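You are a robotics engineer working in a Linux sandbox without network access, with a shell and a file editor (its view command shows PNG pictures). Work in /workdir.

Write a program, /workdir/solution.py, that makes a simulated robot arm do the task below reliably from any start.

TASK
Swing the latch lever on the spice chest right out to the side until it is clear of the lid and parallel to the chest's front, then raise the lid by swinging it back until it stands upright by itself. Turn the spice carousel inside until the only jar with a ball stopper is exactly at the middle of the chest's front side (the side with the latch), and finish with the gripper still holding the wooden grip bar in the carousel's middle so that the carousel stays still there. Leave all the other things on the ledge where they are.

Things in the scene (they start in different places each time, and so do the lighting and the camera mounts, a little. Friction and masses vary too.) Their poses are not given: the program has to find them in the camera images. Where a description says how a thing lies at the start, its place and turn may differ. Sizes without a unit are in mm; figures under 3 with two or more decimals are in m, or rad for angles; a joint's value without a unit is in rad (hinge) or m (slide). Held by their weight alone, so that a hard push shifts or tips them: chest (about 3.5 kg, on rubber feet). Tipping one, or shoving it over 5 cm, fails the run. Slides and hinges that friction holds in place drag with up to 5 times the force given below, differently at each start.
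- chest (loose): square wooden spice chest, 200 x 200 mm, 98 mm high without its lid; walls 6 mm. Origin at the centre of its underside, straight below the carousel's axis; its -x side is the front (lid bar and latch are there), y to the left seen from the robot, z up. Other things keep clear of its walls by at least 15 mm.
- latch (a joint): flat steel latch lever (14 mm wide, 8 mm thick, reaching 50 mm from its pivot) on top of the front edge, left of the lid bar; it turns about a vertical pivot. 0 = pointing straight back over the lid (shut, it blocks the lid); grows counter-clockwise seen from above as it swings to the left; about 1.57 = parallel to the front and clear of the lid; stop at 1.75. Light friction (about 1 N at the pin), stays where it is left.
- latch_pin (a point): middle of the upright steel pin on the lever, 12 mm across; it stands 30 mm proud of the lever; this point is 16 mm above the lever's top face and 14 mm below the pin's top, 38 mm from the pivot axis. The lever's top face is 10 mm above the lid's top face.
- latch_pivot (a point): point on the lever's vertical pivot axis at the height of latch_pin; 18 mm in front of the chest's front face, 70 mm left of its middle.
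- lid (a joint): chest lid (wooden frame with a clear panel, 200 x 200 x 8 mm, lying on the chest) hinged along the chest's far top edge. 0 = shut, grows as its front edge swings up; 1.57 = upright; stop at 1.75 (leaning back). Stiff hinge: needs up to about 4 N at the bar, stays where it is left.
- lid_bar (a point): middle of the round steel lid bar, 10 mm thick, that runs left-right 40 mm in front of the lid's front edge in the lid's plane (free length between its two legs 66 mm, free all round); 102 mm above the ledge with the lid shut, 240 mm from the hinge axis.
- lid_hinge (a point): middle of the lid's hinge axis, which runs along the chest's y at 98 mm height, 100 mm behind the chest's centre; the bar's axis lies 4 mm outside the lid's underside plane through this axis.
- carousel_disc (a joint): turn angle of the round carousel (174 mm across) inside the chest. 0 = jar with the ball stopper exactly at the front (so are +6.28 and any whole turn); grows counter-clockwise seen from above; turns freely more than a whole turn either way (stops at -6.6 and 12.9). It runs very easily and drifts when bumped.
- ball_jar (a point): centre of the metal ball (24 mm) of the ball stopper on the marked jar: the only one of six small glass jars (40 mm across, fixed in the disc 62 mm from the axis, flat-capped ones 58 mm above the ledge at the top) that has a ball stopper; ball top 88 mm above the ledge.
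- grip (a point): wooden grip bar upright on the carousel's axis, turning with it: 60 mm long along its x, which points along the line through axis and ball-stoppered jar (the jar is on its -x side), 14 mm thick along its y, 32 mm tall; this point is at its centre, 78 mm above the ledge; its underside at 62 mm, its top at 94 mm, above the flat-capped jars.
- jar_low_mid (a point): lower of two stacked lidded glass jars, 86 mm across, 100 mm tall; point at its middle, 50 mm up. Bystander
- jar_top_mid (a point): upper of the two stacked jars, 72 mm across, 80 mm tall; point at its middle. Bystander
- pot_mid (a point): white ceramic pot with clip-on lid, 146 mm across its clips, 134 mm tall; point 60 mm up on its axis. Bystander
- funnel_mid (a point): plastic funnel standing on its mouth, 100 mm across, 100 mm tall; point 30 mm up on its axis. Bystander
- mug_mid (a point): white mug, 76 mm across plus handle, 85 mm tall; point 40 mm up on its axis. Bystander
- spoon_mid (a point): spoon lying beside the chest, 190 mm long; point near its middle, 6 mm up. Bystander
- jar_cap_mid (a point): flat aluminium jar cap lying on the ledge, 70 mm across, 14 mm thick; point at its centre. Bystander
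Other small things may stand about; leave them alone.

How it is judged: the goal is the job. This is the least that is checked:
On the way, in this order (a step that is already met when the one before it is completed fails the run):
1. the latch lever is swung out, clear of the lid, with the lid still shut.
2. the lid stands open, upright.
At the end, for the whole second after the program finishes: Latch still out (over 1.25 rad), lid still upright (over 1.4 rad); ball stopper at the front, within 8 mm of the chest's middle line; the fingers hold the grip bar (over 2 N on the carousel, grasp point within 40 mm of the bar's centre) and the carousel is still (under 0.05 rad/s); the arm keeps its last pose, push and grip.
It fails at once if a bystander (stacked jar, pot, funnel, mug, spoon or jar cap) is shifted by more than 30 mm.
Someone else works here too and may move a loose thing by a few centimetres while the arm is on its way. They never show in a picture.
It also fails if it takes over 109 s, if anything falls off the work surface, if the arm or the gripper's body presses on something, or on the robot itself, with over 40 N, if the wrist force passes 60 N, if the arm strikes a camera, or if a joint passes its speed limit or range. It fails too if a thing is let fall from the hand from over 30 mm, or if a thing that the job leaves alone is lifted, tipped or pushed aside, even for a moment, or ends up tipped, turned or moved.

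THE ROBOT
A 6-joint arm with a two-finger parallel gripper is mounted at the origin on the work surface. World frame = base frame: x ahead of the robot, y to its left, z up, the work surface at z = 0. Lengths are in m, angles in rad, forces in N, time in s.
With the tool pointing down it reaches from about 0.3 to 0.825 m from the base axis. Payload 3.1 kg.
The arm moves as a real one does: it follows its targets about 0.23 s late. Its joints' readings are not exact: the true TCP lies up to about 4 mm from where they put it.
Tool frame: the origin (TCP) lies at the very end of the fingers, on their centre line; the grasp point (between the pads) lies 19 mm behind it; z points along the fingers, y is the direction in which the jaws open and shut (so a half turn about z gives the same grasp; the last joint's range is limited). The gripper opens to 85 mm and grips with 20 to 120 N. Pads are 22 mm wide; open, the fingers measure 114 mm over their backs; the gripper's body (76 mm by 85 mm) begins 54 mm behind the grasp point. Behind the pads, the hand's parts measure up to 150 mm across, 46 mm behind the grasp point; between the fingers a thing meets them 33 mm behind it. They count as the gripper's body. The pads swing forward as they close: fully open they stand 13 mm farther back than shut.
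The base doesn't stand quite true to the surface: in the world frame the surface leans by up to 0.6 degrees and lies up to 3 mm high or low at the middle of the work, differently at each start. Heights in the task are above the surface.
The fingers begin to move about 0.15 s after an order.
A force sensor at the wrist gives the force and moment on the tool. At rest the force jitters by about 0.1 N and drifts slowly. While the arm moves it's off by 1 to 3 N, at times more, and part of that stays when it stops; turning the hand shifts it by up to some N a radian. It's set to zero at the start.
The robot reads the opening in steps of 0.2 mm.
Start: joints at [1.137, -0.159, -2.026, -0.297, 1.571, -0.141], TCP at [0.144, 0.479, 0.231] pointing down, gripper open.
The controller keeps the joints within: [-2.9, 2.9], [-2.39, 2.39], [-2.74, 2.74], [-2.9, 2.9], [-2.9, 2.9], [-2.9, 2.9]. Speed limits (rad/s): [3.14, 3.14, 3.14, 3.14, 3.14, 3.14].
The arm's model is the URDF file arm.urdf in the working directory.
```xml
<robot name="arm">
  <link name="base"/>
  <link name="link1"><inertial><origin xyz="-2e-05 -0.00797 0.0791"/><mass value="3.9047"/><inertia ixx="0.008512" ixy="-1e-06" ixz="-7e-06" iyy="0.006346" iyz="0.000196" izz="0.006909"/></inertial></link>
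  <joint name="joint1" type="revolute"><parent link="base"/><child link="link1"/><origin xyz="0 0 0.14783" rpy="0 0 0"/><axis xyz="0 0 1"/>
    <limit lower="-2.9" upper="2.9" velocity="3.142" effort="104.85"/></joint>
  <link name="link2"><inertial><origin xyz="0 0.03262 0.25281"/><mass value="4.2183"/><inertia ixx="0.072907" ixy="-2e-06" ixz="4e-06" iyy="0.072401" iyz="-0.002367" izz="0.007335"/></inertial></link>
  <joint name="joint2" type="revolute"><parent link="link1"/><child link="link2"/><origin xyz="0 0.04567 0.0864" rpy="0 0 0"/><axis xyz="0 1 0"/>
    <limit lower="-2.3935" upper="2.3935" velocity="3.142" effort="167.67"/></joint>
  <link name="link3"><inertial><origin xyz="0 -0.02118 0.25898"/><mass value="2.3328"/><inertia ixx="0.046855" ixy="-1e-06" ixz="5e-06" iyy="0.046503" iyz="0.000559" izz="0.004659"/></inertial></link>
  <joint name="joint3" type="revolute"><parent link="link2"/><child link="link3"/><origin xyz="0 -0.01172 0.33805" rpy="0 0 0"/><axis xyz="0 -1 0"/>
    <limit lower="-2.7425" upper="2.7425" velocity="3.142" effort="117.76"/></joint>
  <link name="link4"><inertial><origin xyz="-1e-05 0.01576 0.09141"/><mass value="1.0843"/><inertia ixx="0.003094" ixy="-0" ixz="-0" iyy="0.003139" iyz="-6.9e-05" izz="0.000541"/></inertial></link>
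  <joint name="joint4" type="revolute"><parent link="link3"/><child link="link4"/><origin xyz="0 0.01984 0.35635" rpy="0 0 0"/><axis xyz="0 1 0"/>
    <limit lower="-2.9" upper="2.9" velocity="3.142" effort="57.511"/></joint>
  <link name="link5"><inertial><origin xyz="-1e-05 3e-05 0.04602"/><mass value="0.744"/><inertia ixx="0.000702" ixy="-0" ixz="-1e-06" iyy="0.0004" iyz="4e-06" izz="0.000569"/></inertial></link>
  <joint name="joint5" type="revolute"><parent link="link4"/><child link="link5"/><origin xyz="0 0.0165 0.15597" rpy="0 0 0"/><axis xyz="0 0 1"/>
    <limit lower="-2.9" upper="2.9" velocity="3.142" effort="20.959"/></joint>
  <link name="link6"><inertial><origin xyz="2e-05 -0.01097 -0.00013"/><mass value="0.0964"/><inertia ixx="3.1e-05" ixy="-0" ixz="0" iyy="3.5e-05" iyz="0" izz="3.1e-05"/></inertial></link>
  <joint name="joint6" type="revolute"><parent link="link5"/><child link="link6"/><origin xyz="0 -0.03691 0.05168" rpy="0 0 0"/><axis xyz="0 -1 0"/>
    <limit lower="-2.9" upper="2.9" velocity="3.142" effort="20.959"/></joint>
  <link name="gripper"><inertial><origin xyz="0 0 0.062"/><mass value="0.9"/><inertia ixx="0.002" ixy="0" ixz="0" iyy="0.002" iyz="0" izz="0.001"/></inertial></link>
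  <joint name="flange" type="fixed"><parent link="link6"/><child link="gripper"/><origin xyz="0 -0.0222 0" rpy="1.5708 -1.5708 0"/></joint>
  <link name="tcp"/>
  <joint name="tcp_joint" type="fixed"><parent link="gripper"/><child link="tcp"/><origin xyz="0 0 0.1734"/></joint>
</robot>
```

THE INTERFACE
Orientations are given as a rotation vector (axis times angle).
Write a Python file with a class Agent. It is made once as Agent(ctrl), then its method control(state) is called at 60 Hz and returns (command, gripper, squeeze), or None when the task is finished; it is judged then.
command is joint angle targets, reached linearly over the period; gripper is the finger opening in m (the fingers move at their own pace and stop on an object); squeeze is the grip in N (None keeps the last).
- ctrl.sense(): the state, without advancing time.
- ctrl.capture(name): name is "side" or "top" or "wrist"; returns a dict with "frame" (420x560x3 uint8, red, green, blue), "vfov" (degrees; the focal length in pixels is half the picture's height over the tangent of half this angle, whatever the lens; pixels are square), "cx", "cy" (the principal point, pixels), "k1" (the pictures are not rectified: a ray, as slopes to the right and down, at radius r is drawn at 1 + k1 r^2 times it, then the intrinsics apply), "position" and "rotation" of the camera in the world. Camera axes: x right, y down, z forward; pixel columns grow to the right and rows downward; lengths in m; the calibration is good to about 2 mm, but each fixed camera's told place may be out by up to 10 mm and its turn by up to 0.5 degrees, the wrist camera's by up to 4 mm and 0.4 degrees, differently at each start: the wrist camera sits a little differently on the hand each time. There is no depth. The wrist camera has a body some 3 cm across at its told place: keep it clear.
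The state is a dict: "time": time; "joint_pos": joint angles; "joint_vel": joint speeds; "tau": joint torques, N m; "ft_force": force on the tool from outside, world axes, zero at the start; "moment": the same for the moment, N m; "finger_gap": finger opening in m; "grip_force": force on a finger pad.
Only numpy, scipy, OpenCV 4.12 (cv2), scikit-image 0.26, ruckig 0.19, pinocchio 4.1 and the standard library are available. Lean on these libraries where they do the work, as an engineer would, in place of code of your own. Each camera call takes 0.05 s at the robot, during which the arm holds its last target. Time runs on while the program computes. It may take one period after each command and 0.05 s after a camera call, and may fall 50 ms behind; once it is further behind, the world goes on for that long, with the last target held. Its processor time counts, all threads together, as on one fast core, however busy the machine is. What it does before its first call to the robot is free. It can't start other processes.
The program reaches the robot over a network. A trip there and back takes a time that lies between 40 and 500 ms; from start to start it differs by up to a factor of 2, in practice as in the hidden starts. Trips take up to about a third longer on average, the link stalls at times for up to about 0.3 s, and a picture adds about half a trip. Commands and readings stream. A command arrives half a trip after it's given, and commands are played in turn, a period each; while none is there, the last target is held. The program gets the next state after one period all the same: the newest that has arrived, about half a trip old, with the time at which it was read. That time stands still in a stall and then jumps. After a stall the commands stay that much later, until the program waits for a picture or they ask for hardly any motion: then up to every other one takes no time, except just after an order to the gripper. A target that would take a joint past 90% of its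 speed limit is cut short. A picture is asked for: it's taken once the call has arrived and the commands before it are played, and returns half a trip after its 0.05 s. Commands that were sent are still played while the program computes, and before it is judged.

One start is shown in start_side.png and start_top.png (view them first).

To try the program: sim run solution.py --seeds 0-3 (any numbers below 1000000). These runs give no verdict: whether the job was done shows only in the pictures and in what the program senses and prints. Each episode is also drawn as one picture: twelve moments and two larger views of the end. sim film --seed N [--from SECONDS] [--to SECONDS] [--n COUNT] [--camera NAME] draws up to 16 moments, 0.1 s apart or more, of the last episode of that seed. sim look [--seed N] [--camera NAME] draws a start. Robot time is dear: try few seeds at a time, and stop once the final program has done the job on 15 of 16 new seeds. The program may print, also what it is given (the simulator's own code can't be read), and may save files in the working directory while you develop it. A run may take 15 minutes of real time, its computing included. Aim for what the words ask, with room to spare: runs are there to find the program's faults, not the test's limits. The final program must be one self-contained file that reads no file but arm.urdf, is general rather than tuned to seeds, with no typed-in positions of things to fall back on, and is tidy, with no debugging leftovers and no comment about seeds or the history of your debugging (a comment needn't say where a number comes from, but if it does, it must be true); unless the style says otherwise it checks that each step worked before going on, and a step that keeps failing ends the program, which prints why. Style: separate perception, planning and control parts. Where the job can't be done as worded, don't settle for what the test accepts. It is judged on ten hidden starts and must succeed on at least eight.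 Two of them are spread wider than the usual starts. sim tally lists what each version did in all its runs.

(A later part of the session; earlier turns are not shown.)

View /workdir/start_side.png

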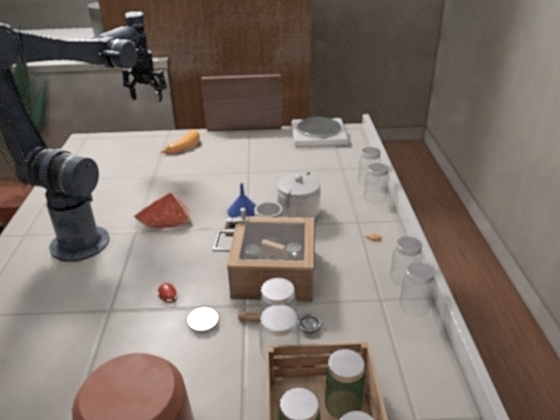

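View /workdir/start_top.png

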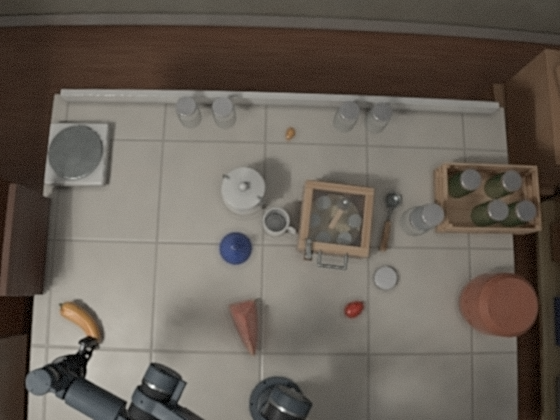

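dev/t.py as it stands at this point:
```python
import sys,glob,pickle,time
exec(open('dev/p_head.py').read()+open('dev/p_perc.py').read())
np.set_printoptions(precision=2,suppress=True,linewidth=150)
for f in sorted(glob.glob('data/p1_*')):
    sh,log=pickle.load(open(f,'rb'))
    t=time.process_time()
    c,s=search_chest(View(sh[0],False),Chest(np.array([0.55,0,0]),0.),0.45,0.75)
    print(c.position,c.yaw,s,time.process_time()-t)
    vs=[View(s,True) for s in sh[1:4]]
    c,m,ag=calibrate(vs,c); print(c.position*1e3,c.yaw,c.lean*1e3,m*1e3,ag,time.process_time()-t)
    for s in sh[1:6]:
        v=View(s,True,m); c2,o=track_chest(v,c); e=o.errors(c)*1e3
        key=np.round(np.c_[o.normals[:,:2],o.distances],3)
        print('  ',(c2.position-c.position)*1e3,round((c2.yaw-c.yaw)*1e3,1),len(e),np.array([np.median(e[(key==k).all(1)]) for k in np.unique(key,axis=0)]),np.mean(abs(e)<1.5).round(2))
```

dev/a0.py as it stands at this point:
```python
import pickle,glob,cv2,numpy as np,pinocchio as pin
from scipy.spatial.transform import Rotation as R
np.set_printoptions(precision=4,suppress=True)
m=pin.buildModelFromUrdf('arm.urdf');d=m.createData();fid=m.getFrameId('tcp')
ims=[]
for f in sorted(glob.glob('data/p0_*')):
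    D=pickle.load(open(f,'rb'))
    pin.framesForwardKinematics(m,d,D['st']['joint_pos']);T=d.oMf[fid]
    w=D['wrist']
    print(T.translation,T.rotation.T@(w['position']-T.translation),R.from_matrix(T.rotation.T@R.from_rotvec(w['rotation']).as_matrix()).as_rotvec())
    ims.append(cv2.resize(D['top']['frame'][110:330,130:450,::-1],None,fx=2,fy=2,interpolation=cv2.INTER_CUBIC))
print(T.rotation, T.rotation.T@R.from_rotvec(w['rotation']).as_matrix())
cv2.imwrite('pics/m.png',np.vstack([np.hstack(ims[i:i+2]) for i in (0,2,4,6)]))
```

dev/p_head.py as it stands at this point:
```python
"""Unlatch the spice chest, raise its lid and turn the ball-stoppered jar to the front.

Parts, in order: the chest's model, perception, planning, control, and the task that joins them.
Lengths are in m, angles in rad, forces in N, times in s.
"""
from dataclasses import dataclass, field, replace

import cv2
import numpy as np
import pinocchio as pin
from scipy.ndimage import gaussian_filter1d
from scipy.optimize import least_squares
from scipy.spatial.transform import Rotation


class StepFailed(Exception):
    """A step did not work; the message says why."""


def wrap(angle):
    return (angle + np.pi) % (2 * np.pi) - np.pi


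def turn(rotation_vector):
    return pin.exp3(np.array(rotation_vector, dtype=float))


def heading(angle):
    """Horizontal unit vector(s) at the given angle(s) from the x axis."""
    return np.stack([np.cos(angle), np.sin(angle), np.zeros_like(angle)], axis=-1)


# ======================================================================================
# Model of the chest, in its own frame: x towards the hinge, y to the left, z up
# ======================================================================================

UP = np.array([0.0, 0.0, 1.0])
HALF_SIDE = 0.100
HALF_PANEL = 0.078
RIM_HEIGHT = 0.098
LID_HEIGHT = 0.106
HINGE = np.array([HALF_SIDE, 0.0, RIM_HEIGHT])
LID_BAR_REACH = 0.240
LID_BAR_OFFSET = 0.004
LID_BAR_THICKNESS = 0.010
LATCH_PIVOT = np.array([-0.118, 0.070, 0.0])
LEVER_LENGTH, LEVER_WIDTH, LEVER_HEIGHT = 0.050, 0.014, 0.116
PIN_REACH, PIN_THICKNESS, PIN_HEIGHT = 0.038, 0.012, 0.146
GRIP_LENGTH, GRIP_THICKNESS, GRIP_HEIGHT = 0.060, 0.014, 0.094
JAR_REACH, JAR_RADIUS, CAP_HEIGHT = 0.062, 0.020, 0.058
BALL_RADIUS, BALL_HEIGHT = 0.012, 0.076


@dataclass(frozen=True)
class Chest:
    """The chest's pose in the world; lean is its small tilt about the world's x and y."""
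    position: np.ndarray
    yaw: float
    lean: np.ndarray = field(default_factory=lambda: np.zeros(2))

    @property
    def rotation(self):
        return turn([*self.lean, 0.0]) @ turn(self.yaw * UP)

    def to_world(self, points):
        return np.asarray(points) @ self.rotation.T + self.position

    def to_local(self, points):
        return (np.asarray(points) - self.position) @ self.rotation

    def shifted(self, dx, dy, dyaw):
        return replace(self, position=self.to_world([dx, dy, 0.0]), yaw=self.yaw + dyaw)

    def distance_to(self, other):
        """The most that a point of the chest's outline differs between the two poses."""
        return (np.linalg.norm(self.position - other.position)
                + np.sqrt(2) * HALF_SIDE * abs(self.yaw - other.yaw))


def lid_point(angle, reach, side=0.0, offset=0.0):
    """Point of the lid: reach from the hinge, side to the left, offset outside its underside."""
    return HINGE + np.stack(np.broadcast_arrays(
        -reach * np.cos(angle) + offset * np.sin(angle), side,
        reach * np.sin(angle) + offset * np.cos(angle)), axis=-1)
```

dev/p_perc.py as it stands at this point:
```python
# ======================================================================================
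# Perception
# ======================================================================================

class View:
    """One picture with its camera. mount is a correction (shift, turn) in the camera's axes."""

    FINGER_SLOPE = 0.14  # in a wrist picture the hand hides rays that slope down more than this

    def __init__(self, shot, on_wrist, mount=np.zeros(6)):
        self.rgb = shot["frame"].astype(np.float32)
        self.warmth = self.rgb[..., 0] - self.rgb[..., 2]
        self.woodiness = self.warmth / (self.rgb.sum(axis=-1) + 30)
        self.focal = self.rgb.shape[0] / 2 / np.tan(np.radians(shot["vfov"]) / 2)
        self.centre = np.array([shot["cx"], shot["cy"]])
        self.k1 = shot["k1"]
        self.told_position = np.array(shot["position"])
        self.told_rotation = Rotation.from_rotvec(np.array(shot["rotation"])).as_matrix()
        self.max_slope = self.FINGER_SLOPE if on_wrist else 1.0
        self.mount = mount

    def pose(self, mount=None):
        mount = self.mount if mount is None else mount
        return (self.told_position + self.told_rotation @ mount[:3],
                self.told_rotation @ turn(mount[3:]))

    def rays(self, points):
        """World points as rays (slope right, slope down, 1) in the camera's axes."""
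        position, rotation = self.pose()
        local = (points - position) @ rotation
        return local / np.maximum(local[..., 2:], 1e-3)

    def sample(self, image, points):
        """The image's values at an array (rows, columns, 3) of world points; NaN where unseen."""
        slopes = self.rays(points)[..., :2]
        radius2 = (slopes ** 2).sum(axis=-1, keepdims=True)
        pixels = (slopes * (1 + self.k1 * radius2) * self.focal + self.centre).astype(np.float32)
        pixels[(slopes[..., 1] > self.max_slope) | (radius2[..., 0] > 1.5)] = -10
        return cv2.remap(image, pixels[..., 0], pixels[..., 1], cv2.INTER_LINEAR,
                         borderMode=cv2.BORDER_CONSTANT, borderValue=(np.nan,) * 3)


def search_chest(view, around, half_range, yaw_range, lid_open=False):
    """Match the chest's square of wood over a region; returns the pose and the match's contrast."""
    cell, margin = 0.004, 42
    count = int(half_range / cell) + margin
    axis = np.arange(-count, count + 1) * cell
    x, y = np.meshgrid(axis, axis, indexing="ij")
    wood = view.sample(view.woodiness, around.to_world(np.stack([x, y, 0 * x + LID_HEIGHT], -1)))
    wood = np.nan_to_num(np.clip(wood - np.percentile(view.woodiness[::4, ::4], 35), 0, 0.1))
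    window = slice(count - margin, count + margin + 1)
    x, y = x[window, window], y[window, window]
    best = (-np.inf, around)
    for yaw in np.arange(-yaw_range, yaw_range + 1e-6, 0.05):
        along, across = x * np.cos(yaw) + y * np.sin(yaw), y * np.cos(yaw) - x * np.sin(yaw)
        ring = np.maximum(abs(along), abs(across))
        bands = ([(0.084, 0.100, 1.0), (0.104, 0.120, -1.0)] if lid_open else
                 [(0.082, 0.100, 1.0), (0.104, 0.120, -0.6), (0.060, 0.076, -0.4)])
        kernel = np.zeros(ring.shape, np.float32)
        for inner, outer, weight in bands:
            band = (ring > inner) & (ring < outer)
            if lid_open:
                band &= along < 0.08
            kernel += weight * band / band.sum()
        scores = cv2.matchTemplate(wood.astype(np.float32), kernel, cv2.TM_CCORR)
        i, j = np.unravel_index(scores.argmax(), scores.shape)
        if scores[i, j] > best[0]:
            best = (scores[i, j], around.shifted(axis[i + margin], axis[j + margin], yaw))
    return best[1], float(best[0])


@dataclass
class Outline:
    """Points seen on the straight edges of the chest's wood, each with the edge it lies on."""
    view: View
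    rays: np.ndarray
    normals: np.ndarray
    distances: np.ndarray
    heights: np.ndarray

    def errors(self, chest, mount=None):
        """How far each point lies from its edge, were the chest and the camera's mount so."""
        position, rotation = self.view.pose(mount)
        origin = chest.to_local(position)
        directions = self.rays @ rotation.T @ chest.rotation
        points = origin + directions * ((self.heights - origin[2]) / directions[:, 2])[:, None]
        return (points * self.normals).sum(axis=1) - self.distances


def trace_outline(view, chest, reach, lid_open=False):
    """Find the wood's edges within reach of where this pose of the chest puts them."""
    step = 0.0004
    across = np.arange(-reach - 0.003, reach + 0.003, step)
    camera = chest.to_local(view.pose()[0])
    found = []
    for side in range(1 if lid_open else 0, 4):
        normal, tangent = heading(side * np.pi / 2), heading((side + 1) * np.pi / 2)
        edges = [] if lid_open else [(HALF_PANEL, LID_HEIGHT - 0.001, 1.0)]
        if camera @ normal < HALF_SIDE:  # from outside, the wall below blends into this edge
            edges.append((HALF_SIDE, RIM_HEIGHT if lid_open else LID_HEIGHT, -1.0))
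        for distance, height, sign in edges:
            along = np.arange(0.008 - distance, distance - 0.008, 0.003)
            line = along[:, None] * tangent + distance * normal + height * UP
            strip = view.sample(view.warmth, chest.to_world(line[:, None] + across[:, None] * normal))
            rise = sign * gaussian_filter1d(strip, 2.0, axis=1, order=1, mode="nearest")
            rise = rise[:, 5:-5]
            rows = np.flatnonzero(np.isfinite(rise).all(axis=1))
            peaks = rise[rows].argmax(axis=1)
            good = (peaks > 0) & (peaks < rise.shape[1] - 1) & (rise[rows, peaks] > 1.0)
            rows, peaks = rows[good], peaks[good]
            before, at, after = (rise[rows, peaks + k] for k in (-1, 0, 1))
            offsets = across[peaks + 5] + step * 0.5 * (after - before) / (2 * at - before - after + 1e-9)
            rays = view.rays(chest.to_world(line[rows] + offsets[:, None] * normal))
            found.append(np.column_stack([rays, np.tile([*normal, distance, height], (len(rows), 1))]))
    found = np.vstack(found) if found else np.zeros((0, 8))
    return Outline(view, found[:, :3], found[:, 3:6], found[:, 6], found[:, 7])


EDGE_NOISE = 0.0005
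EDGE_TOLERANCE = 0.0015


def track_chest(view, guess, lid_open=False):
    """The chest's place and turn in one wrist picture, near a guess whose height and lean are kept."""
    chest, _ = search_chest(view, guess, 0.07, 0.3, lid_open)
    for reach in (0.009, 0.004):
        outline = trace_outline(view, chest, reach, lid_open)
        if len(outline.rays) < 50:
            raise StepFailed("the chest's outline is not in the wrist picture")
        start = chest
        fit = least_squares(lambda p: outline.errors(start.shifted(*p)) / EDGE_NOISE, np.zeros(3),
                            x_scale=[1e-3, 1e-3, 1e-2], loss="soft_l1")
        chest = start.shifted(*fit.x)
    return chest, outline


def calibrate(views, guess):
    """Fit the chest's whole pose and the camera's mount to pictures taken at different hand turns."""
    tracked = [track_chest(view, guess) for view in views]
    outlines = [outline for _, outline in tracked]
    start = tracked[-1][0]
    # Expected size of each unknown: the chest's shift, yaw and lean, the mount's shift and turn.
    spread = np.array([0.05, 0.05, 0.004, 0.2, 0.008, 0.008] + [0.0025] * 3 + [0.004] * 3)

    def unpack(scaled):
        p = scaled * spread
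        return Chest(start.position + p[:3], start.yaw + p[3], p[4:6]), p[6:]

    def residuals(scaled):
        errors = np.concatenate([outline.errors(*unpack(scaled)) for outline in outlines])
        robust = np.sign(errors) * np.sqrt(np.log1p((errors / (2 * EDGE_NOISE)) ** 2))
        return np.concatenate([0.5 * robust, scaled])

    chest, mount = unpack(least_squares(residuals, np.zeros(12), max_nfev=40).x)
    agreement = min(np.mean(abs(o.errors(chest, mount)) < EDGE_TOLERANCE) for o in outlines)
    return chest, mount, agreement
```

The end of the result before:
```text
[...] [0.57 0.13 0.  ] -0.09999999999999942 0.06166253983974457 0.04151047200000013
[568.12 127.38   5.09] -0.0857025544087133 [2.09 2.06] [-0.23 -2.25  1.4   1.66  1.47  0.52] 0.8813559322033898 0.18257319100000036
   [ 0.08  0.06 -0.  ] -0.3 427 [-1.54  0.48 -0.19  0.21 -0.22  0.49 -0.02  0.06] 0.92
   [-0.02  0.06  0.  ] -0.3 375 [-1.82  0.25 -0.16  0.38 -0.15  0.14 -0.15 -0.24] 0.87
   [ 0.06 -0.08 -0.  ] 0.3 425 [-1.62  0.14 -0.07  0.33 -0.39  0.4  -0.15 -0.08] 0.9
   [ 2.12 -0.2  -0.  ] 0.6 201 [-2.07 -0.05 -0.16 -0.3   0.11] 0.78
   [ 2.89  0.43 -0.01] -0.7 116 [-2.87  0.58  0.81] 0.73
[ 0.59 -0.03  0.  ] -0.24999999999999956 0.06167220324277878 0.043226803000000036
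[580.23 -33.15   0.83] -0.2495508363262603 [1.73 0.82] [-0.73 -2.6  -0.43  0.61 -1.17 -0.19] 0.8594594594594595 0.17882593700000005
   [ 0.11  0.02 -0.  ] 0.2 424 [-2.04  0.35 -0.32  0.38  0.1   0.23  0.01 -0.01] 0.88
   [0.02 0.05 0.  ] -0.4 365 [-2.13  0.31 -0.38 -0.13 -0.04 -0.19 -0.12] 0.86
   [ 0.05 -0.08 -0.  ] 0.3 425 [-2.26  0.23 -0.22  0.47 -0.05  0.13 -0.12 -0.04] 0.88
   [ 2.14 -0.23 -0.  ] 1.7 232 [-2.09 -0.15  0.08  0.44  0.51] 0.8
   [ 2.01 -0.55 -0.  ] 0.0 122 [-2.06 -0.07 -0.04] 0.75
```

```bash
cd /workdir; cat > dev/t.py <<'E'
import sys,glob,pickle,time
exec(open('dev/p_head.py').read()+open('dev/p_perc.py').read())
rows=[]
for f in sorted(glob.glob('data/p1_*')):
    sh,log=pickle.load(open(f,'rb'))
    c,s=search_chest(View(sh[0],False),Chest(np.array([0.55,0,0]),0.),0.45,0.75)
    c,m,ag=calibrate([View(s,True) for s in sh[1:4]],c)
    X,Y=np.meshgrid(np.arange(-0.05,-0.15,-0.00025),np.arange(0.11,-0.01,-0.00025),indexing='ij')
    r=[]
    for s in (sh[2],sh[4],sh[5]):
        v=View(s,True,m); im=np.nan_to_num(v.sample(v.rgb,c.to_world(np.stack([X,Y,0*X+.106],-1))))[...,::-1].astype(np.uint8).copy()
        for x in (-0.078,-0.1): im[int((-0.05-x)/0.00025),::6]=(0,0,255)
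        for y in (0.078,0.1): im[::6,int((0.11-y)/0.00025)]=(0,0,255)
        r.append(im)
    rows.append(np.hstack(r))
cv2.imwrite('pics/m.png',np.vstack(rows[:3]))
E
python3 dev/t.py
```

View /workdir/pics/m.png

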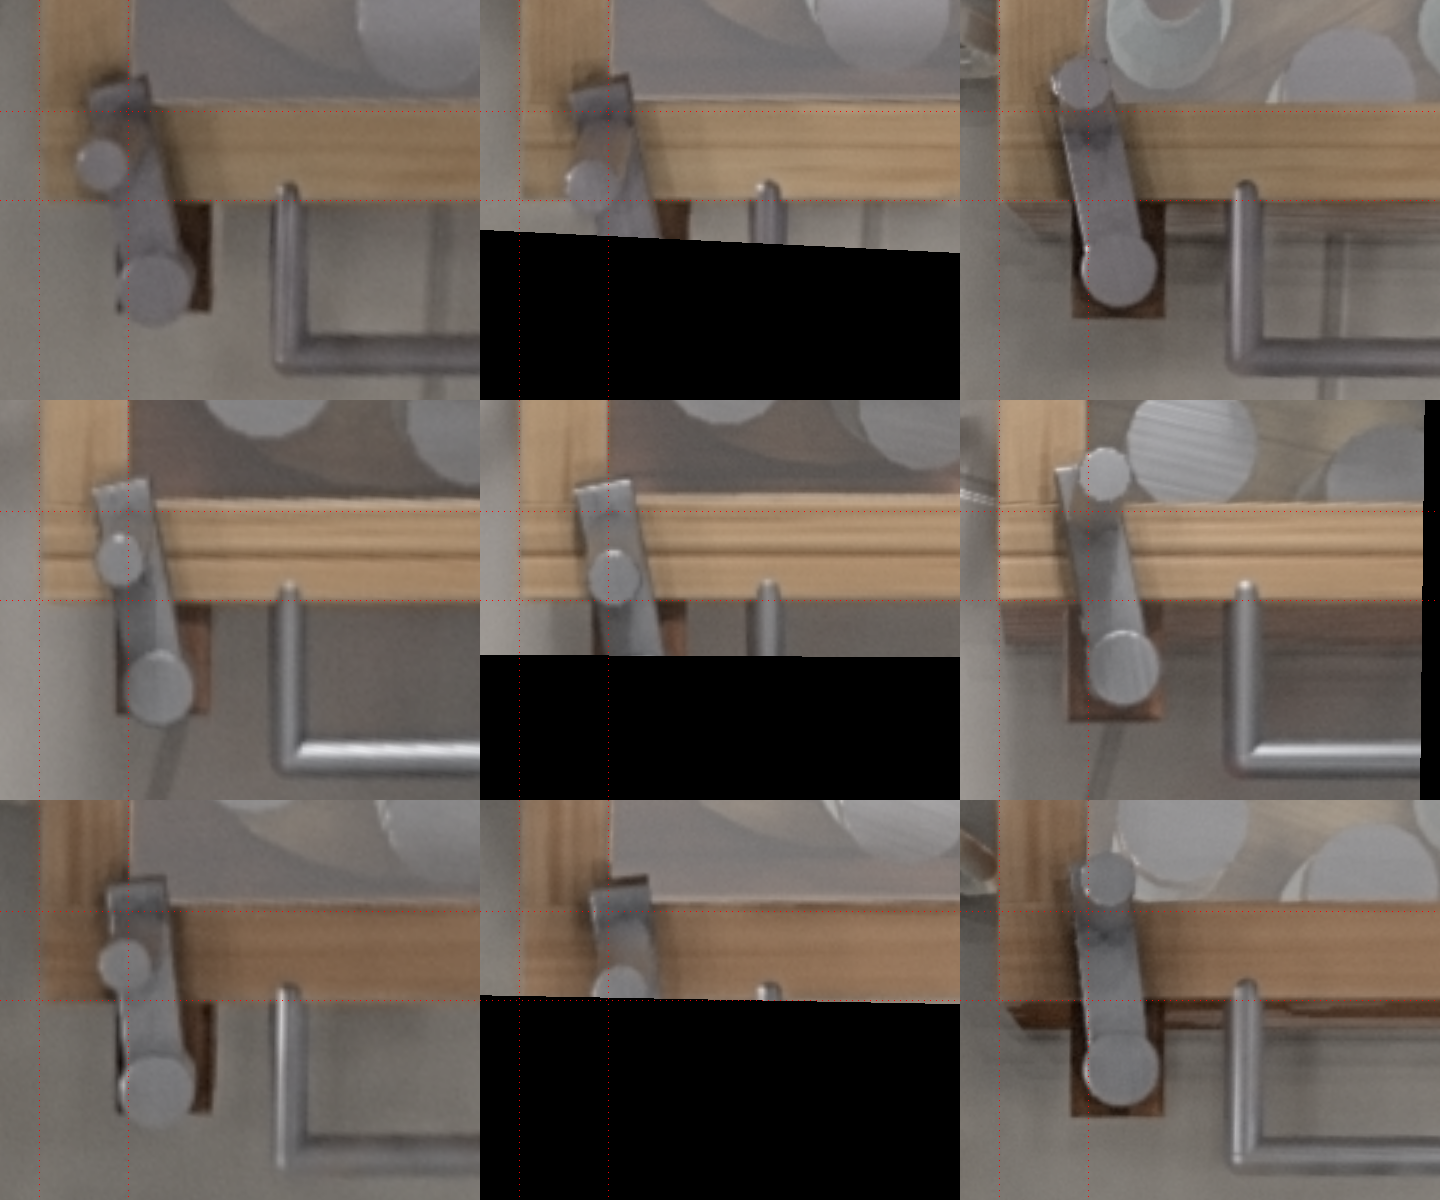

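```bash
cd /workdir; python3 - <<'E'
s=open('dev/p_head.py').read()
s=s.replace("HALF_PANEL = 0.078\n","PANEL_EDGES = (0.078, 0.078, 0.076, 0.078)  # from the centre: back, left, front, right\n")
open('dev/p_head.py','w').write(s)
s=open('dev/p_perc.py').read()
s=s.replace("(HALF_PANEL, LID_HEIGHT","(PANEL_EDGES[side], LID_HEIGHT")
open('dev/p_perc.py','w').write(s)
E
cat > dev/p_perc2.py <<'E'
def segment(start, end, count):
    """Points along a level edge, and their normals."""
    start, end = np.array(start), np.array(end)
    normal = np.cross(end - start, UP)
    return np.linspace(start, end, count), np.tile(normal / np.linalg.norm(normal), (count, 1))


def circle(centre, radius, count):
    """Points around a level circle, and their normals."""
    normals = heading(np.arange(count) * 2 * np.pi / count)
    return np.array(centre) + radius * normals, normals


def edge_support(view, chest, edges, pivot, angles):
    """For each angle about an upright pivot, how well the picture shows these edges (0 to 1)."""
    points, normals = (np.vstack(part) for part in zip(*edges))
    rotations = Rotation.from_rotvec(np.outer(angles, UP)).as_matrix()
    points = pivot + np.einsum("aij,nj->ani", rotations, points)
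    normals = np.einsum("aij,nj->ani", rotations, normals)

    def contrast(directions):
        ahead, behind = (view.sample(view.rgb, chest.to_world(points + 0.0009 * sign * directions))
                         for sign in (1, -1))
        return np.linalg.norm(ahead - behind, axis=-1)

    strength = np.tanh((contrast(normals) - contrast(np.cross(normals, UP))) / 20)
    seen = np.isfinite(strength).sum(axis=1)
    return np.nansum(strength, axis=1) / np.maximum(seen, 0.4 * strength.shape[1])


def best_angle(angles, support, width):
    """The best supported angle, and its lead over all that are more than width away from it."""
    support = gaussian_filter1d(support, 1.5, mode="nearest")
    best = support.argmax()
    rivals = abs(wrap(angles - angles[best])) > width
    return float(angles[best]), float(support[best] - support[rivals].max())


def measure_latch(views, chest):
    edges = [segment([0.012, y, LEVER_HEIGHT], [LEVER_LENGTH, y, LEVER_HEIGHT], 20)
             for y in (-LEVER_WIDTH / 2, LEVER_WIDTH / 2)]
    edges.append(segment([LEVER_LENGTH, -0.006, LEVER_HEIGHT], [LEVER_LENGTH, 0.006, LEVER_HEIGHT], 6))
    edges.append(circle([PIN_REACH, 0.0, PIN_HEIGHT], PIN_THICKNESS / 2, 24))
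    angles = np.arange(-0.3, 1.9, 0.01)
    support = np.mean([edge_support(v, chest, edges, LATCH_PIVOT, angles) for v in views], axis=0)
    return best_angle(angles, support, 0.15)


def measure_grip_bar(view, chest):
    """The carousel's angle to within half a turn, from the grip bar and the jars beside it."""
    x, y = GRIP_LENGTH / 2, GRIP_THICKNESS / 2
    edges = [segment([-x, side, GRIP_HEIGHT], [x, side, GRIP_HEIGHT], 40) for side in (-y, y)]
    edges += [segment([end, -y, GRIP_HEIGHT], [end, y, GRIP_HEIGHT], 8) for end in (-x, x)]
    edges += [circle(JAR_REACH * heading(k * np.pi / 3) + CAP_HEIGHT * UP, JAR_RADIUS, 20)
              for k in (1, 2, 4, 5)]
    angles = np.arange(-np.pi / 2 - 0.05, np.pi / 2 + 0.05, 0.01)
    doubled, lead = best_angle(2 * angles, edge_support(view, chest, edges, np.zeros(3), angles), 0.5)
    return doubled / 2, lead


def ball_evidence(view, chest, angle):
    """How much the jar that would bear the ball at this carousel angle shows a ball's outline."""
    centre = chest.to_world(-JAR_REACH * heading(angle) + BALL_HEIGHT * UP)
    sight = centre - view.pose()[0]
    right = np.cross(sight, [1.0, 0.0, 0.0])
    down = np.cross(sight, right)
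    right, down = right / np.linalg.norm(right), down / np.linalg.norm(down)
    spokes = heading(np.arange(36) * np.pi / 18)[:, :2] @ np.array([right, down])
    radii = BALL_RADIUS + np.arange(-0.002, 0.0021, 0.001)
    rings = view.sample(view.rgb, centre + radii[:, None, None] * spokes)
    steps = np.linalg.norm(rings[2:] - rings[:-2], axis=-1).max(axis=0)
    return float(np.percentile(steps, 35))


E
cat > dev/t.py <<'E'
import sys,glob,pickle,time
exec(open('dev/p_head.py').read()+open('dev/p_perc.py').read()+open('dev/p_perc2.py').read())
np.set_printoptions(precision=2,suppress=True,linewidth=150)
for f in sorted(glob.glob('data/p1_*')):
    sh,log=pickle.load(open(f,'rb'))
    c,s=search_chest(View(sh[0],False),Chest(np.array([0.55,0,0]),0.),0.45,0.75)
    c,m,ag=calibrate([View(s,True) for s in sh[1:4]],c); print(c.position*1e3,c.yaw,c.lean*1e3,m*1e3,ag)
    for s in sh[1:6]:
        v=View(s,True,m); c2,o=track_chest(v,c); a,l=measure_grip_bar(v,c)
        print('  ',(c2.position-c.position)*1e3,np.array(measure_latch([v],c)),np.array([a,l,ball_evidence(v,c,a),ball_evidence(v,c,a+np.pi)]))
E
python3 dev/t.py
```

```text
[613.06   5.41   2.03] 0.04806763167226413 [ 0.79 -7.6 ] [ 0.14 -0.19  0.77  0.29  1.81  0.52] 0.9877450980392157
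   [0.04 0.   0.  ] [0.19 0.45] [-1.04  0.47 13.48  2.8 ]
   [-0.01  0.04 -0.  ] [0.2  0.39] [-1.04  0.31 15.94  2.59]
   [ 0.   -0.03 -0.  ] [0.2 0.4] [-1.04  0.42 12.99  3.19]
   [0.67 0.12 0.01] [0.2  0.32] [-1.03  0.33 53.6   3.33]
   [0.68 0.62 0.01] [0.23 0.42] [-1.03  0.37 11.21   nan]
[609.35  56.73   2.01] 0.26873847814690854 [-3.41  7.73] [ 2.14 -2.08  0.21 -0.39  3.32  0.86] 0.9699453551912568
   [ 0.06  0.09 -0.  ] [0.19 0.48] [ 1.35  0.53  3.29 12.4 ]
   [-0.08  0.06  0.  ] [0.2  0.43] [1.35 0.55 2.51 8.93]
   [ 0.01 -0.1   0.  ] [0.2  0.43] [1.35 0.51 2.92 8.82]
   [ 0.97  0.39 -0.01] [0.19 0.4 ] [ 1.35  0.45  3.98 19.64]
   [ 0.36  0.67 -0.01] [0.2 0.3] [ 1.34  0.57   nan 10.13]
[568.21 127.52   5.35] -0.08519641876360298 [ 3.36 -1.8 ] [-0.5  -2.44  1.45  1.09  2.07  0.71] 0.9902676399026764
   [0.02 0.07 0.  ] [0.11 0.57] [ 1.22  0.32 22.96  4.07]
   [-0.03  0.03  0.  ] [0.11 0.52] [ 1.22  0.36 20.24  3.  ]
   [ 0.03 -0.05 -0.  ] [0.11 0.45] [ 1.21  0.43 26.93  3.15]
   [0.48 0.08 0.  ] [0.11 0.56] [ 1.22  0.5  20.06  3.24]
   [1.09 0.62 0.  ] [0.13 0.46] [1.22 0.45  nan 3.32]
[580.25 -33.11   0.95] -0.24935983177822899 [ 1.98 -0.62] [-0.8  -2.66 -0.4   0.36 -1.03 -0.15] 0.9864864864864865
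   [0.05 0.04 0.  ] [0.2  0.52] [-1.44  0.52  8.76  2.65]
   [-0.03  0.04  0.  ] [0.2  0.36] [-1.44  0.37 14.19  4.14]
   [ 0.   -0.06 -0.  ] [0.21 0.36] [-1.44  0.43 13.34  2.54]
   [0.34 0.27 0.  ] [0.21 0.29] [-1.44  0.36 44.92  4.83]
   [ 0.17 -0.07 -0.  ] [0.21 0.43] [-1.44  0.54 13.74   nan]
```

```bash
cd /workdir; python3 - <<'E'
s=open('dev/p_perc2.py').read()
a=s.index("def edge_support"); b=s.index("def best_angle")
s=s[:a]+'''def edge_support(view, chest, edges, pivot, angles, axis=UP):
    """For each angle of a part about its axis, how well the picture shows its edges (0 to 1).

    The edges are level, and given from the pivot with the part at angle zero.
    """
    points, normals = (np.vstack(part) for part in zip(*edges))
    rotations = Rotation.from_rotvec(np.outer(angles, axis)).as_matrix().transpose(0, 2, 1)
    places = pivot + points @ rotations

    def contrast(directions):
        ahead, behind = (view.sample(view.rgb, chest.to_world(places + step * directions @ rotations))
                         for step in (0.0009, -0.0009))
        return np.linalg.norm(ahead - behind, axis=-1)

    strength = np.tanh((contrast(normals) - contrast(np.cross(normals, UP))) / 20)
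    seen = np.isfinite(strength).sum(axis=1)
    return np.nansum(strength, axis=1) / np.maximum(seen, 0.4 * len(points))


'''+s[b:]
s=s.replace('''def measure_grip_bar''','''def measure_lid(view, chest):
    """The lid's angle, from the edges of its frame on the face that is turned to the camera."""
    back, left, front, _ = PANEL_EDGES
    angles = np.arange(-0.05, 1.85, 0.005)
    supports = []
    for face in (LID_HEIGHT - RIM_HEIGHT, 0.0):
        edges = [segment([-2 * HALF_SIDE + 0.02, y, face], [-0.03, y, face], 50)
                 for y in (-HALF_SIDE, -left, left, HALF_SIDE)]
        edges += [segment([x, -left, face], [x, left, face], 30)
                  for x in (-2 * HALF_SIDE, -HALF_SIDE - front, back - HALF_SIDE)]
        supports.append(edge_support(view, chest, edges, HINGE, angles, axis=(0.0, 1.0, 0.0)))
    x, _, z = chest.to_local(view.pose()[0]) - HINGE
    return best_angle(angles, np.where(angles < np.arctan2(z, -x), *supports), 0.15)


def measure_grip_bar''')
open('dev/p_perc2.py','w').write(s)
E
cat > dev/p_plan.py <<'E'
# ======================================================================================
# Planning
#
# A hand pose is (x, y, z, tilt about x, tilt about y, yaw) in the world, for the fingertips;
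# yaw is the direction of the tool's x, on which side the camera sits. A path maps 0..1 to poses.
# ======================================================================================

PERIOD = 1 / 60
POINTING_DOWN = np.diag([1.0, -1.0, -1.0])
CAMERA_LEFT = np.pi / 2

LATCH_OUT = np.pi / 2
LID_UPRIGHT = 1.65      # just past the vertical, so that its weight keeps it open
PIN_TIP_HEIGHT = 0.127
GRIP_TIP_HEIGHT = 0.068
LID_BAR_DEPTH = 0.021   # of the bar between the pads, from the fingertips


class Kinematics:
    LIMITS = np.array([2.9, 2.39, 2.74, 2.9, 2.9, 2.9]) - 0.15
    LEAST_ELBOW_BEND = 0.45
    JOINT_SPEED = 2.0

    def __init__(self):
        self.model = pin.buildModelFromUrdf("arm.urdf")
        self.data = self.model.createData()
        self.tcp = self.model.getFrameId("tcp")

    def placement(self, joints):
        pin.framesForwardKinematics(self.model, self.data, joints)
        return self.data.oMf[self.tcp]

    def pose(self, joints):
        tcp = self.placement(joints)
        yaw = np.arctan2(tcp.rotation[1, 0], tcp.rotation[0, 0])
        tilt = pin.log3(tcp.rotation @ POINTING_DOWN @ turn(-yaw * UP))
        return np.array([*tcp.translation, *tilt[:2], yaw])

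    def solve(self, pose, joints):
        """The joint angles for a pose, starting from some near them."""
        rotation = turn([*pose[3:5], 0.0]) @ turn(pose[5] * UP) @ POINTING_DOWN
        for _ in range(30):
            tcp = self.placement(joints)
            error = np.concatenate([pose[:3] - tcp.translation, pin.log3(rotation @ tcp.rotation.T)])
            if abs(error).max() < 1e-6:
                if (abs(joints) < self.LIMITS).all() and -joints[2] > self.LEAST_ELBOW_BEND:
                    return joints
                break
            jacobian = pin.computeFrameJacobian(self.model, self.data, joints, self.tcp,
                                                pin.LOCAL_WORLD_ALIGNED)
            step = np.linalg.solve(jacobian.T @ jacobian + 1e-6 * np.eye(6), jacobian.T @ error)
            joints = joints + step * min(1.0, 0.3 / abs(step).max())
        raise StepFailed(f"the hand cannot reach {np.round(pose, 3)}")

    def trace(self, path, joints):
        """The joint angles along a path; fails if any of it is out of reach."""
        knots = []
        for u in np.linspace(0, 1, 21):
            joints = self.solve(path(u), joints)
            knots.append(joints)
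        return np.array(knots)

    def can_follow(self, path, joints):
        try:
            self.trace(path, joints)
        except StepFailed:
            return False
        return True

    def timing(self, path, joints, speed, turn_rate):
        """A minimum-jerk run along the path, one value per period, within the given peak speeds."""
        knots = self.trace(path, joints)
        steps = np.diff([path(u) for u in np.linspace(0, 1, len(knots))], axis=0)
        slowest = max(np.linalg.norm(steps[:, :3], axis=1).max() / speed,
                      abs(steps[:, 5]).max() / turn_rate,
                      abs(np.diff(knots, axis=0)).max() / self.JOINT_SPEED)
        length = np.linalg.norm(steps[:, :3], axis=1).sum()
        duration = max(1.875 * slowest * len(steps), np.sqrt(5.8 * length / 0.8), 0.3)
        t = np.linspace(0, 1, int(duration / PERIOD) + 1)[1:]
        return t ** 3 * (10 - 15 * t + 6 * t ** 2)


def hand_pose(chest, point, yaw, pitch=0.0):
    """The world pose for a point and yaw in the chest's frame; pitch points the fingers backwards."""
    tilt = chest.lean - pitch * heading(chest.yaw + np.pi / 2)[:2]
    return np.array([*chest.to_world(point), *tilt, chest.yaw + yaw])


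def line(start, end):
    return lambda u: start + u * (end - start)


def raised(pose, height):
    return pose + np.array([0, 0, height, 0, 0, 0])


def survey_poses(chest):
    """Three views of the whole lid, a quarter turn of the hand apart."""
    return [hand_pose(chest, [-0.01, -0.03, 0.29], CAMERA_LEFT),
            hand_pose(chest, [-0.05, 0.0, 0.31], 0.0),
            hand_pose(chest, [-0.01, 0.03, 0.29], -CAMERA_LEFT)]


def pin_pose(chest, angle):
    """Fingers on either side of the latch pin, the jaws opening the way it swings."""
    return hand_pose(chest, LATCH_PIVOT + PIN_REACH * heading(angle) + PIN_TIP_HEIGHT * UP, angle)


def latch_path(chest, start, end):
    return lambda u: pin_pose(chest, start + u * (end - start))


def lid_bar_pose(chest, angle, pitch, depth=LID_BAR_DEPTH):
    """Fingers in front of and behind the lid bar, their tips depth beyond it."""
    bar = lid_point(angle, LID_BAR_REACH, offset=LID_BAR_OFFSET)
    fingers = np.array([np.sin(pitch), 0.0, -np.cos(pitch)])
    return hand_pose(chest, bar + depth * fingers, CAMERA_LEFT, pitch)


def lid_path(chest, start, pitch, depth=LID_BAR_DEPTH):
    """The bar's arc up to the upright lid. It turns between the pads, so the hand hardly has to."""
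    def path(u):
        angle = start + u * (LID_UPRIGHT - start)
        return lid_bar_pose(chest, angle, pitch * angle / LID_UPRIGHT, depth)
    return path


def lid_pitch(kinematics, chest, joints):
    """The least final pitch of the hand with which the arc, and drawing back from it, is in reach."""
    for pitch in (0.0, 0.15, 0.3, 0.45, 0.6):
        if all(kinematics.can_follow(lid_path(chest, 0.0, pitch, depth), joints)
               for depth in (LID_BAR_DEPTH, -0.035)):
            return pitch
    raise StepFailed("the upright lid is out of reach")


def grip_pose(chest, yaw):
    return hand_pose(chest, GRIP_TIP_HEIGHT * UP, yaw)


def carousel_turn(kinematics, chest, angle, joints):
    """Hand yaws (grasp, end) that bring the ball to the front, or as near as the wrist allows."""
    wrist = kinematics.solve(grip_pose(chest, kinematics.pose(joints)[5] - chest.yaw), joints)[5]
    neutral = wrap(kinematics.pose(joints)[5] - chest.yaw + wrist)
    span = 2.5
    angle = wrap(angle)
    if abs(angle - neutral) < span:
        return angle, 0.0
    grasp = angle - np.sign(angle) * np.pi
    return grasp, grasp - np.sign(angle) * np.pi / 2


E
cat > dev/p_ctrl.py <<'E'
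# ======================================================================================
# Control
#
# Each motion is a generator that sets the commands and yields once per control period.
# ======================================================================================

class Arm:
    def __init__(self, kinematics, state):
        self.kinematics = kinematics
        self.state = state
        self.joints = np.array(state["joint_pos"])
        self.pose = kinematics.pose(self.joints)
        self.opening, self.squeeze = 0.085, 20.0

    @property
    def force(self):
        return np.array(self.state["ft_force"])

    @property
    def gap(self):
        return self.state["finger_gap"]

    def command(self, pose):
        self.joints = self.kinematics.solve(pose, self.joints)
        self.pose = pose

    def follow(self, path, speed=0.4, turn_rate=2.0, force_limit=20.0, adjust=None):
        """Run along a path; adjust(u) may shift it. Backs off and fails if the force grows too large."""
        rest, done = self.force, []
        for u in self.kinematics.timing(path, self.joints, speed, turn_rate):
            push = np.linalg.norm(self.force - rest)
            if push > force_limit:
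                yield from self.back_off(done)
                raise StepFailed(f"the hand met {push:.0f} N")
            pose = path(u)
            if adjust:
                pose[:3] += adjust(u)
            self.command(pose)
            done.append(pose)
            yield

    def back_off(self, done):
        """Retrace the commands that ran ahead of the readings."""
        for pose in done[:-45:-2]:
            self.command(pose)
            yield

    def move(self, pose, **limits):
        yield from self.follow(line(self.pose, pose), **limits)

    def wait_until(self, condition, hold, timeout):
        """Wait for a condition to hold for some time; returns whether it did."""
        start = since = self.state["time"]
        while self.state["time"] - start < timeout:
            yield
            if not condition():
                since = self.state["time"]
            elif self.state["time"] - since >= hold:
                return True
        return False

    def settle(self):
        yield from self.wait_until(
            lambda: (abs(self.state["joint_pos"] - self.joints).max() < 0.004
                     and abs(self.state["joint_vel"]).max() < 0.01), hold=0.05, timeout=1.5)

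    def open(self, opening):
        self.opening = opening
        if not (yield from self.wait_until(lambda: abs(self.gap - opening) < 0.002, 0.05, 3.0)):
            raise StepFailed("the fingers did not open as ordered")

    def holds(self, thickness):
        return abs(self.gap - thickness) < 0.003 and self.state["grip_force"] > 5.0

    def grasp(self, thickness, squeeze, name):
        self.opening, self.squeeze = 0.0, squeeze
        if not (yield from self.wait_until(lambda: self.holds(thickness), 0.2, 2.5)):
            raise StepFailed(f"the fingers closed to {self.gap * 1000:.0f} mm, not on the {name}")


class RadialYield:
    """Lets the hand give way along the lid, so that errors in the arc do not drag the chest."""

    DEADBAND, GAIN, RANGE = 3.0, 0.0004, 0.012

    def __init__(self, arm, chest, start):
        self.arm, self.chest, self.start = arm, chest, start
        self.rest = arm.force
        self.shift = 0.0

    def outwards(self, angle):
        return self.chest.rotation @ (lid_point(angle, 1.0) - HINGE)

    def held_angle(self):
        tcp = self.arm.kinematics.placement(np.array(self.arm.state["joint_pos"]))
        x, _, z = self.chest.to_local(tcp.act(-LID_BAR_DEPTH * UP)) - HINGE
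        return np.arctan2(z, -x) - LID_BAR_OFFSET / LID_BAR_REACH

    def __call__(self, u):
        if self.arm.gap < LID_BAR_THICKNESS / 2:
            raise StepFailed("the lid bar slipped out of the fingers")
        pull = (self.arm.force - self.rest) @ self.outwards(self.held_angle())
        excess = pull - np.clip(pull, -self.DEADBAND, self.DEADBAND)
        self.shift = np.clip(self.shift + self.GAIN * excess * PERIOD, -self.RANGE, self.RANGE)
        return self.shift * self.outwards(self.start + u * (LID_UPRIGHT - self.start))


E
cat > dev/p_task.py <<'E'
# ======================================================================================
# The task
# ======================================================================================

class Agent:
    def __init__(self, ctrl):
        self.ctrl = ctrl
        self.kinematics = Kinematics()
        self.arm = Arm(self.kinematics, ctrl.sense())
        self.chest = None
        self.mount = np.zeros(6)
        self.script = self.run()

    def control(self, state):
        self.arm.state = state
        try:
            next(self.script)
        except StopIteration:
            return None
        except StepFailed as failure:
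            print(f"Stopped: {failure}")
            return None
        return self.arm.joints, self.arm.opening, self.arm.squeeze

    def report(self, text):
        print(f"[{self.arm.state['time']:5.1f} s] {text}")

    def look(self):
        yield from self.arm.settle()
        return View(self.ctrl.capture("wrist"), on_wrist=True, mount=self.mount)

    def run(self):
        arm=self.arm
        top = View(self.ctrl.capture("top"), on_wrist=False)
        self.chest, contrast = search_chest(top, Chest(np.array([0.55,0,0]),0.), 0.45, 0.75)
        views=[]
        for pose in survey_poses(self.chest):
            yield from arm.move(pose)
            views.append((yield from self.look()))
        self.chest,self.mount,ag=calibrate(views,self.chest)
        for v in views: v.mount=self.mount
        a,lead=measure_latch(views,self.chest)
        self.report(f"cal {ag:.2f} {self.mount*1e3} latch {a:.2f} {lead:.2f}")
        arm.opening=0.045
        yield from arm.move(raised(pin_pose(self.chest,a),0.05))
        v=yield from self.look()
        c,_=track_chest(v,self.chest); self.report(f"{c.distance_to(self.chest):.4f} {measure_latch([v],c)}")
        if c.distance_to(self.chest)>0.004: return
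        yield from arm.move(pin_pose(self.chest,a),speed=0.08,force_limit=10)
        yield from arm.settle()
        yield from arm.grasp(PIN_THICKNESS,20,'pin'); self.report(f"pin {arm.gap} {arm.force}")
        yield from arm.open(0.015)
        yield from arm.follow(latch_path(self.chest,a,LATCH_OUT+0.04),turn_rate=1.0)
        yield from self.look()
        yield from arm.open(0.036)
        yield from arm.move(raised(arm.pose,0.05))
        yield from arm.move(hand_pose(self.chest,[-0.12,0,0.18],CAMERA_LEFT))
        v=yield from self.look()
        c,_=track_chest(v,self.chest); self.report(f"{c.distance_to(self.chest):.4f} {measure_latch([v],c)} {measure_lid(v,c)}")
        if c.distance_to(self.chest)>0.004: return
        pitch=lid_pitch(self.kinematics,self.chest,arm.joints)
        yield from arm.move(raised(lid_bar_pose(self.chest,0,0),0.045))
        yield from self.look()
        yield from arm.move(lid_bar_pose(self.chest,0,0),speed=0.06,force_limit=10)
        yield from arm.settle()
        y=RadialYield(arm,self.chest,0.)
        yield from arm.grasp(LID_BAR_THICKNESS,40,'bar'); self.report(f"bar {arm.gap} {arm.force} pitch {pitch}")
        yield from arm.follow(lid_path(self.chest,0.,pitch),speed=0.09,force_limit=32,adjust=y)
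        yield from self.look(); self.ctrl.capture('side')
        self.report(f"lid {y.held_angle():.3f} {y.shift:.4f} {arm.gap} {arm.force}")
        yield from arm.open(0.036)
        yield from arm.move(lid_bar_pose(self.chest,LID_UPRIGHT,pitch,-0.03))
        yield from arm.move(hand_pose(self.chest,[-0.02,-0.035,0.365],CAMERA_LEFT))
        yield from arm.move(hand_pose(self.chest,[-0.02,-0.035,0.24],CAMERA_LEFT))
        v=yield from self.look()
        c,o=track_chest(v,self.chest,True); a,l=measure_grip_bar(v,c); e=[ball_evidence(v,c,a),ball_evidence(v,c,a+np.pi)]
        self.report(f"{c.distance_to(self.chest):.4f} {measure_latch([v],c)} {measure_lid(v,c)} {a,l,e}")
        if c.distance_to(self.chest)>0.006: return
        if e[1]>e[0]: a+=np.pi
        g,end=carousel_turn(self.kinematics,self.chest,a,arm.joints)
        yield from arm.move(raised(grip_pose(c,g),0.06))
        v=yield from self.look(); self.report(f"{g,end} {measure_grip_bar(v,c)}")
        yield from arm.move(grip_pose(c,g),speed=0.06,force_limit=10)
        yield from arm.settle()
        yield from arm.grasp(GRIP_THICKNESS,30,'grip'); self.report(f"grip {arm.gap} {arm.force}")
        yield from arm.move(grip_pose(c,end),turn_rate=1.0)
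        v=yield from self.look(); self.report(f"{measure_grip_bar(v,c)} {arm.force} {measure_lid(v,c)}")
        self.ctrl.capture('side'); self.ctrl.capture('top')
        yield
E
cat > dev/wrap.py <<'E'


import pickle, time as _t
_Agent=Agent
class _C:
    def __init__(s,c): s.c=c; s.shots=[]
    def sense(s): return s.c.sense()
    def capture(s,n):
        d=s.c.capture(n); s.shots.append(dict(d,name=n,st=s.c.sense())); return d
class Agent(_Agent):
    def __init__(s,c):
        s._c=_C(c); s._log=[]; super().__init__(s._c)
    def control(s,st):
        try: r=super().control(st)
        except Exception:
            import traceback; print(traceback.format_exc()); r=None
        s._log.append((st,s.arm.joints,s.arm.pose,s.arm.opening))
        if r is None:
            for n in ('side','top'): s._c.capture(n)
            f=f'data/r_{_t.time():.2f}.pkl'; print(f)
            ch=s.chest and (s.chest.position,s.chest.yaw,s.chest.lean)
            pickle.dump((s._c.shots,s._log,ch,s.mount),open(f,'wb'))
        return r
E
cat > build.sh <<'E'
cat dev/p_head.py dev/p_perc.py dev/p_perc2.py dev/p_plan.py dev/p_ctrl.py dev/p_task.py > solution.py
cat solution.py dev/wrap.py > dev/logged.py
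E
mv build.sh dev/; sh dev/build.sh; sim run dev/logged.py --seeds 0-1
```

```text
seed 0: ran (32.02 s, 0.36 s of it while the program computed)
  peaks (forces smoothed over 0.04 s; joint_speed as a share of its limit): {'wrist_N': 22.6, 'joint_speed': 0.6}
  printed:
    [  9.0 s] cal 0.99 [-0.17132063 -2.48368125  1.40716014  0.74505686  1.13871199  0.30533285] latch 0.11 0.60
    [ 12.0 s] 0.0007 (0.10000000000000037, 0.4713058924242122)
    [ 14.9 s] pin 0.010788 [ 3.72174029 -0.50789585 -0.02667744]
    [ 22.7 s] 0.0027 (1.4300000000000015, 0.3959260502639969) (-0.01500000000000002, 0.46641416643561606)
    [ 27.9 s] bar 0.008526 [-15.90683683  -5.40066415  13.86666272] pitch 0.0
    Stopped: the hand met 33 N
    data/r_1799221531.83.pkl
seed 1: ran (40.25 s, 0.51 s of it while the program computed)
  peaks (forces smoothed over 0.04 s; joint_speed as a share of its limit): {'wrist_N': 17.22, 'joint_speed': 0.6}
  printed:
    [  8.7 s] cal 0.95 [ 2.40804305 -1.44386846  0.36781914  2.00585899  2.64856602  0.25468463] latch 0.19 0.48
    [ 11.5 s] 0.0022 (0.20000000000000046, 0.38779924424004547)
    [ 14.2 s] pin 0.010788 [-2.31227092 -0.12043913  1.36444775]
    [ 20.6 s] 0.0007 (1.6000000000000016, 0.44174413596682527) (-0.010000000000000023, 0.47486722933289727)
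    [ 25.1 s] bar 0.008526 [1.76226803 1.02870255 0.15240659] pitch 0.0
    [ 33.7 s] lid 1.647 0.0048 0.008352 [-4.00012187 -0.14354371  5.56936539]
    [ 37.9 s] 0.0215 (1.5900000000000016, 0.04099048327284249) (1.639999999999999, 0.02263297650720819) (-1.4907963267948965, 0.05049360450145665, [6.003188133239746, 4.480358123779297])
    data/r_1799221541.92.pkl
seed 0 drawn, picture: /workdir/pics/film_14_0.png
seed 1 drawn, picture: /workdir/pics/film_14_1.png
2 run
```

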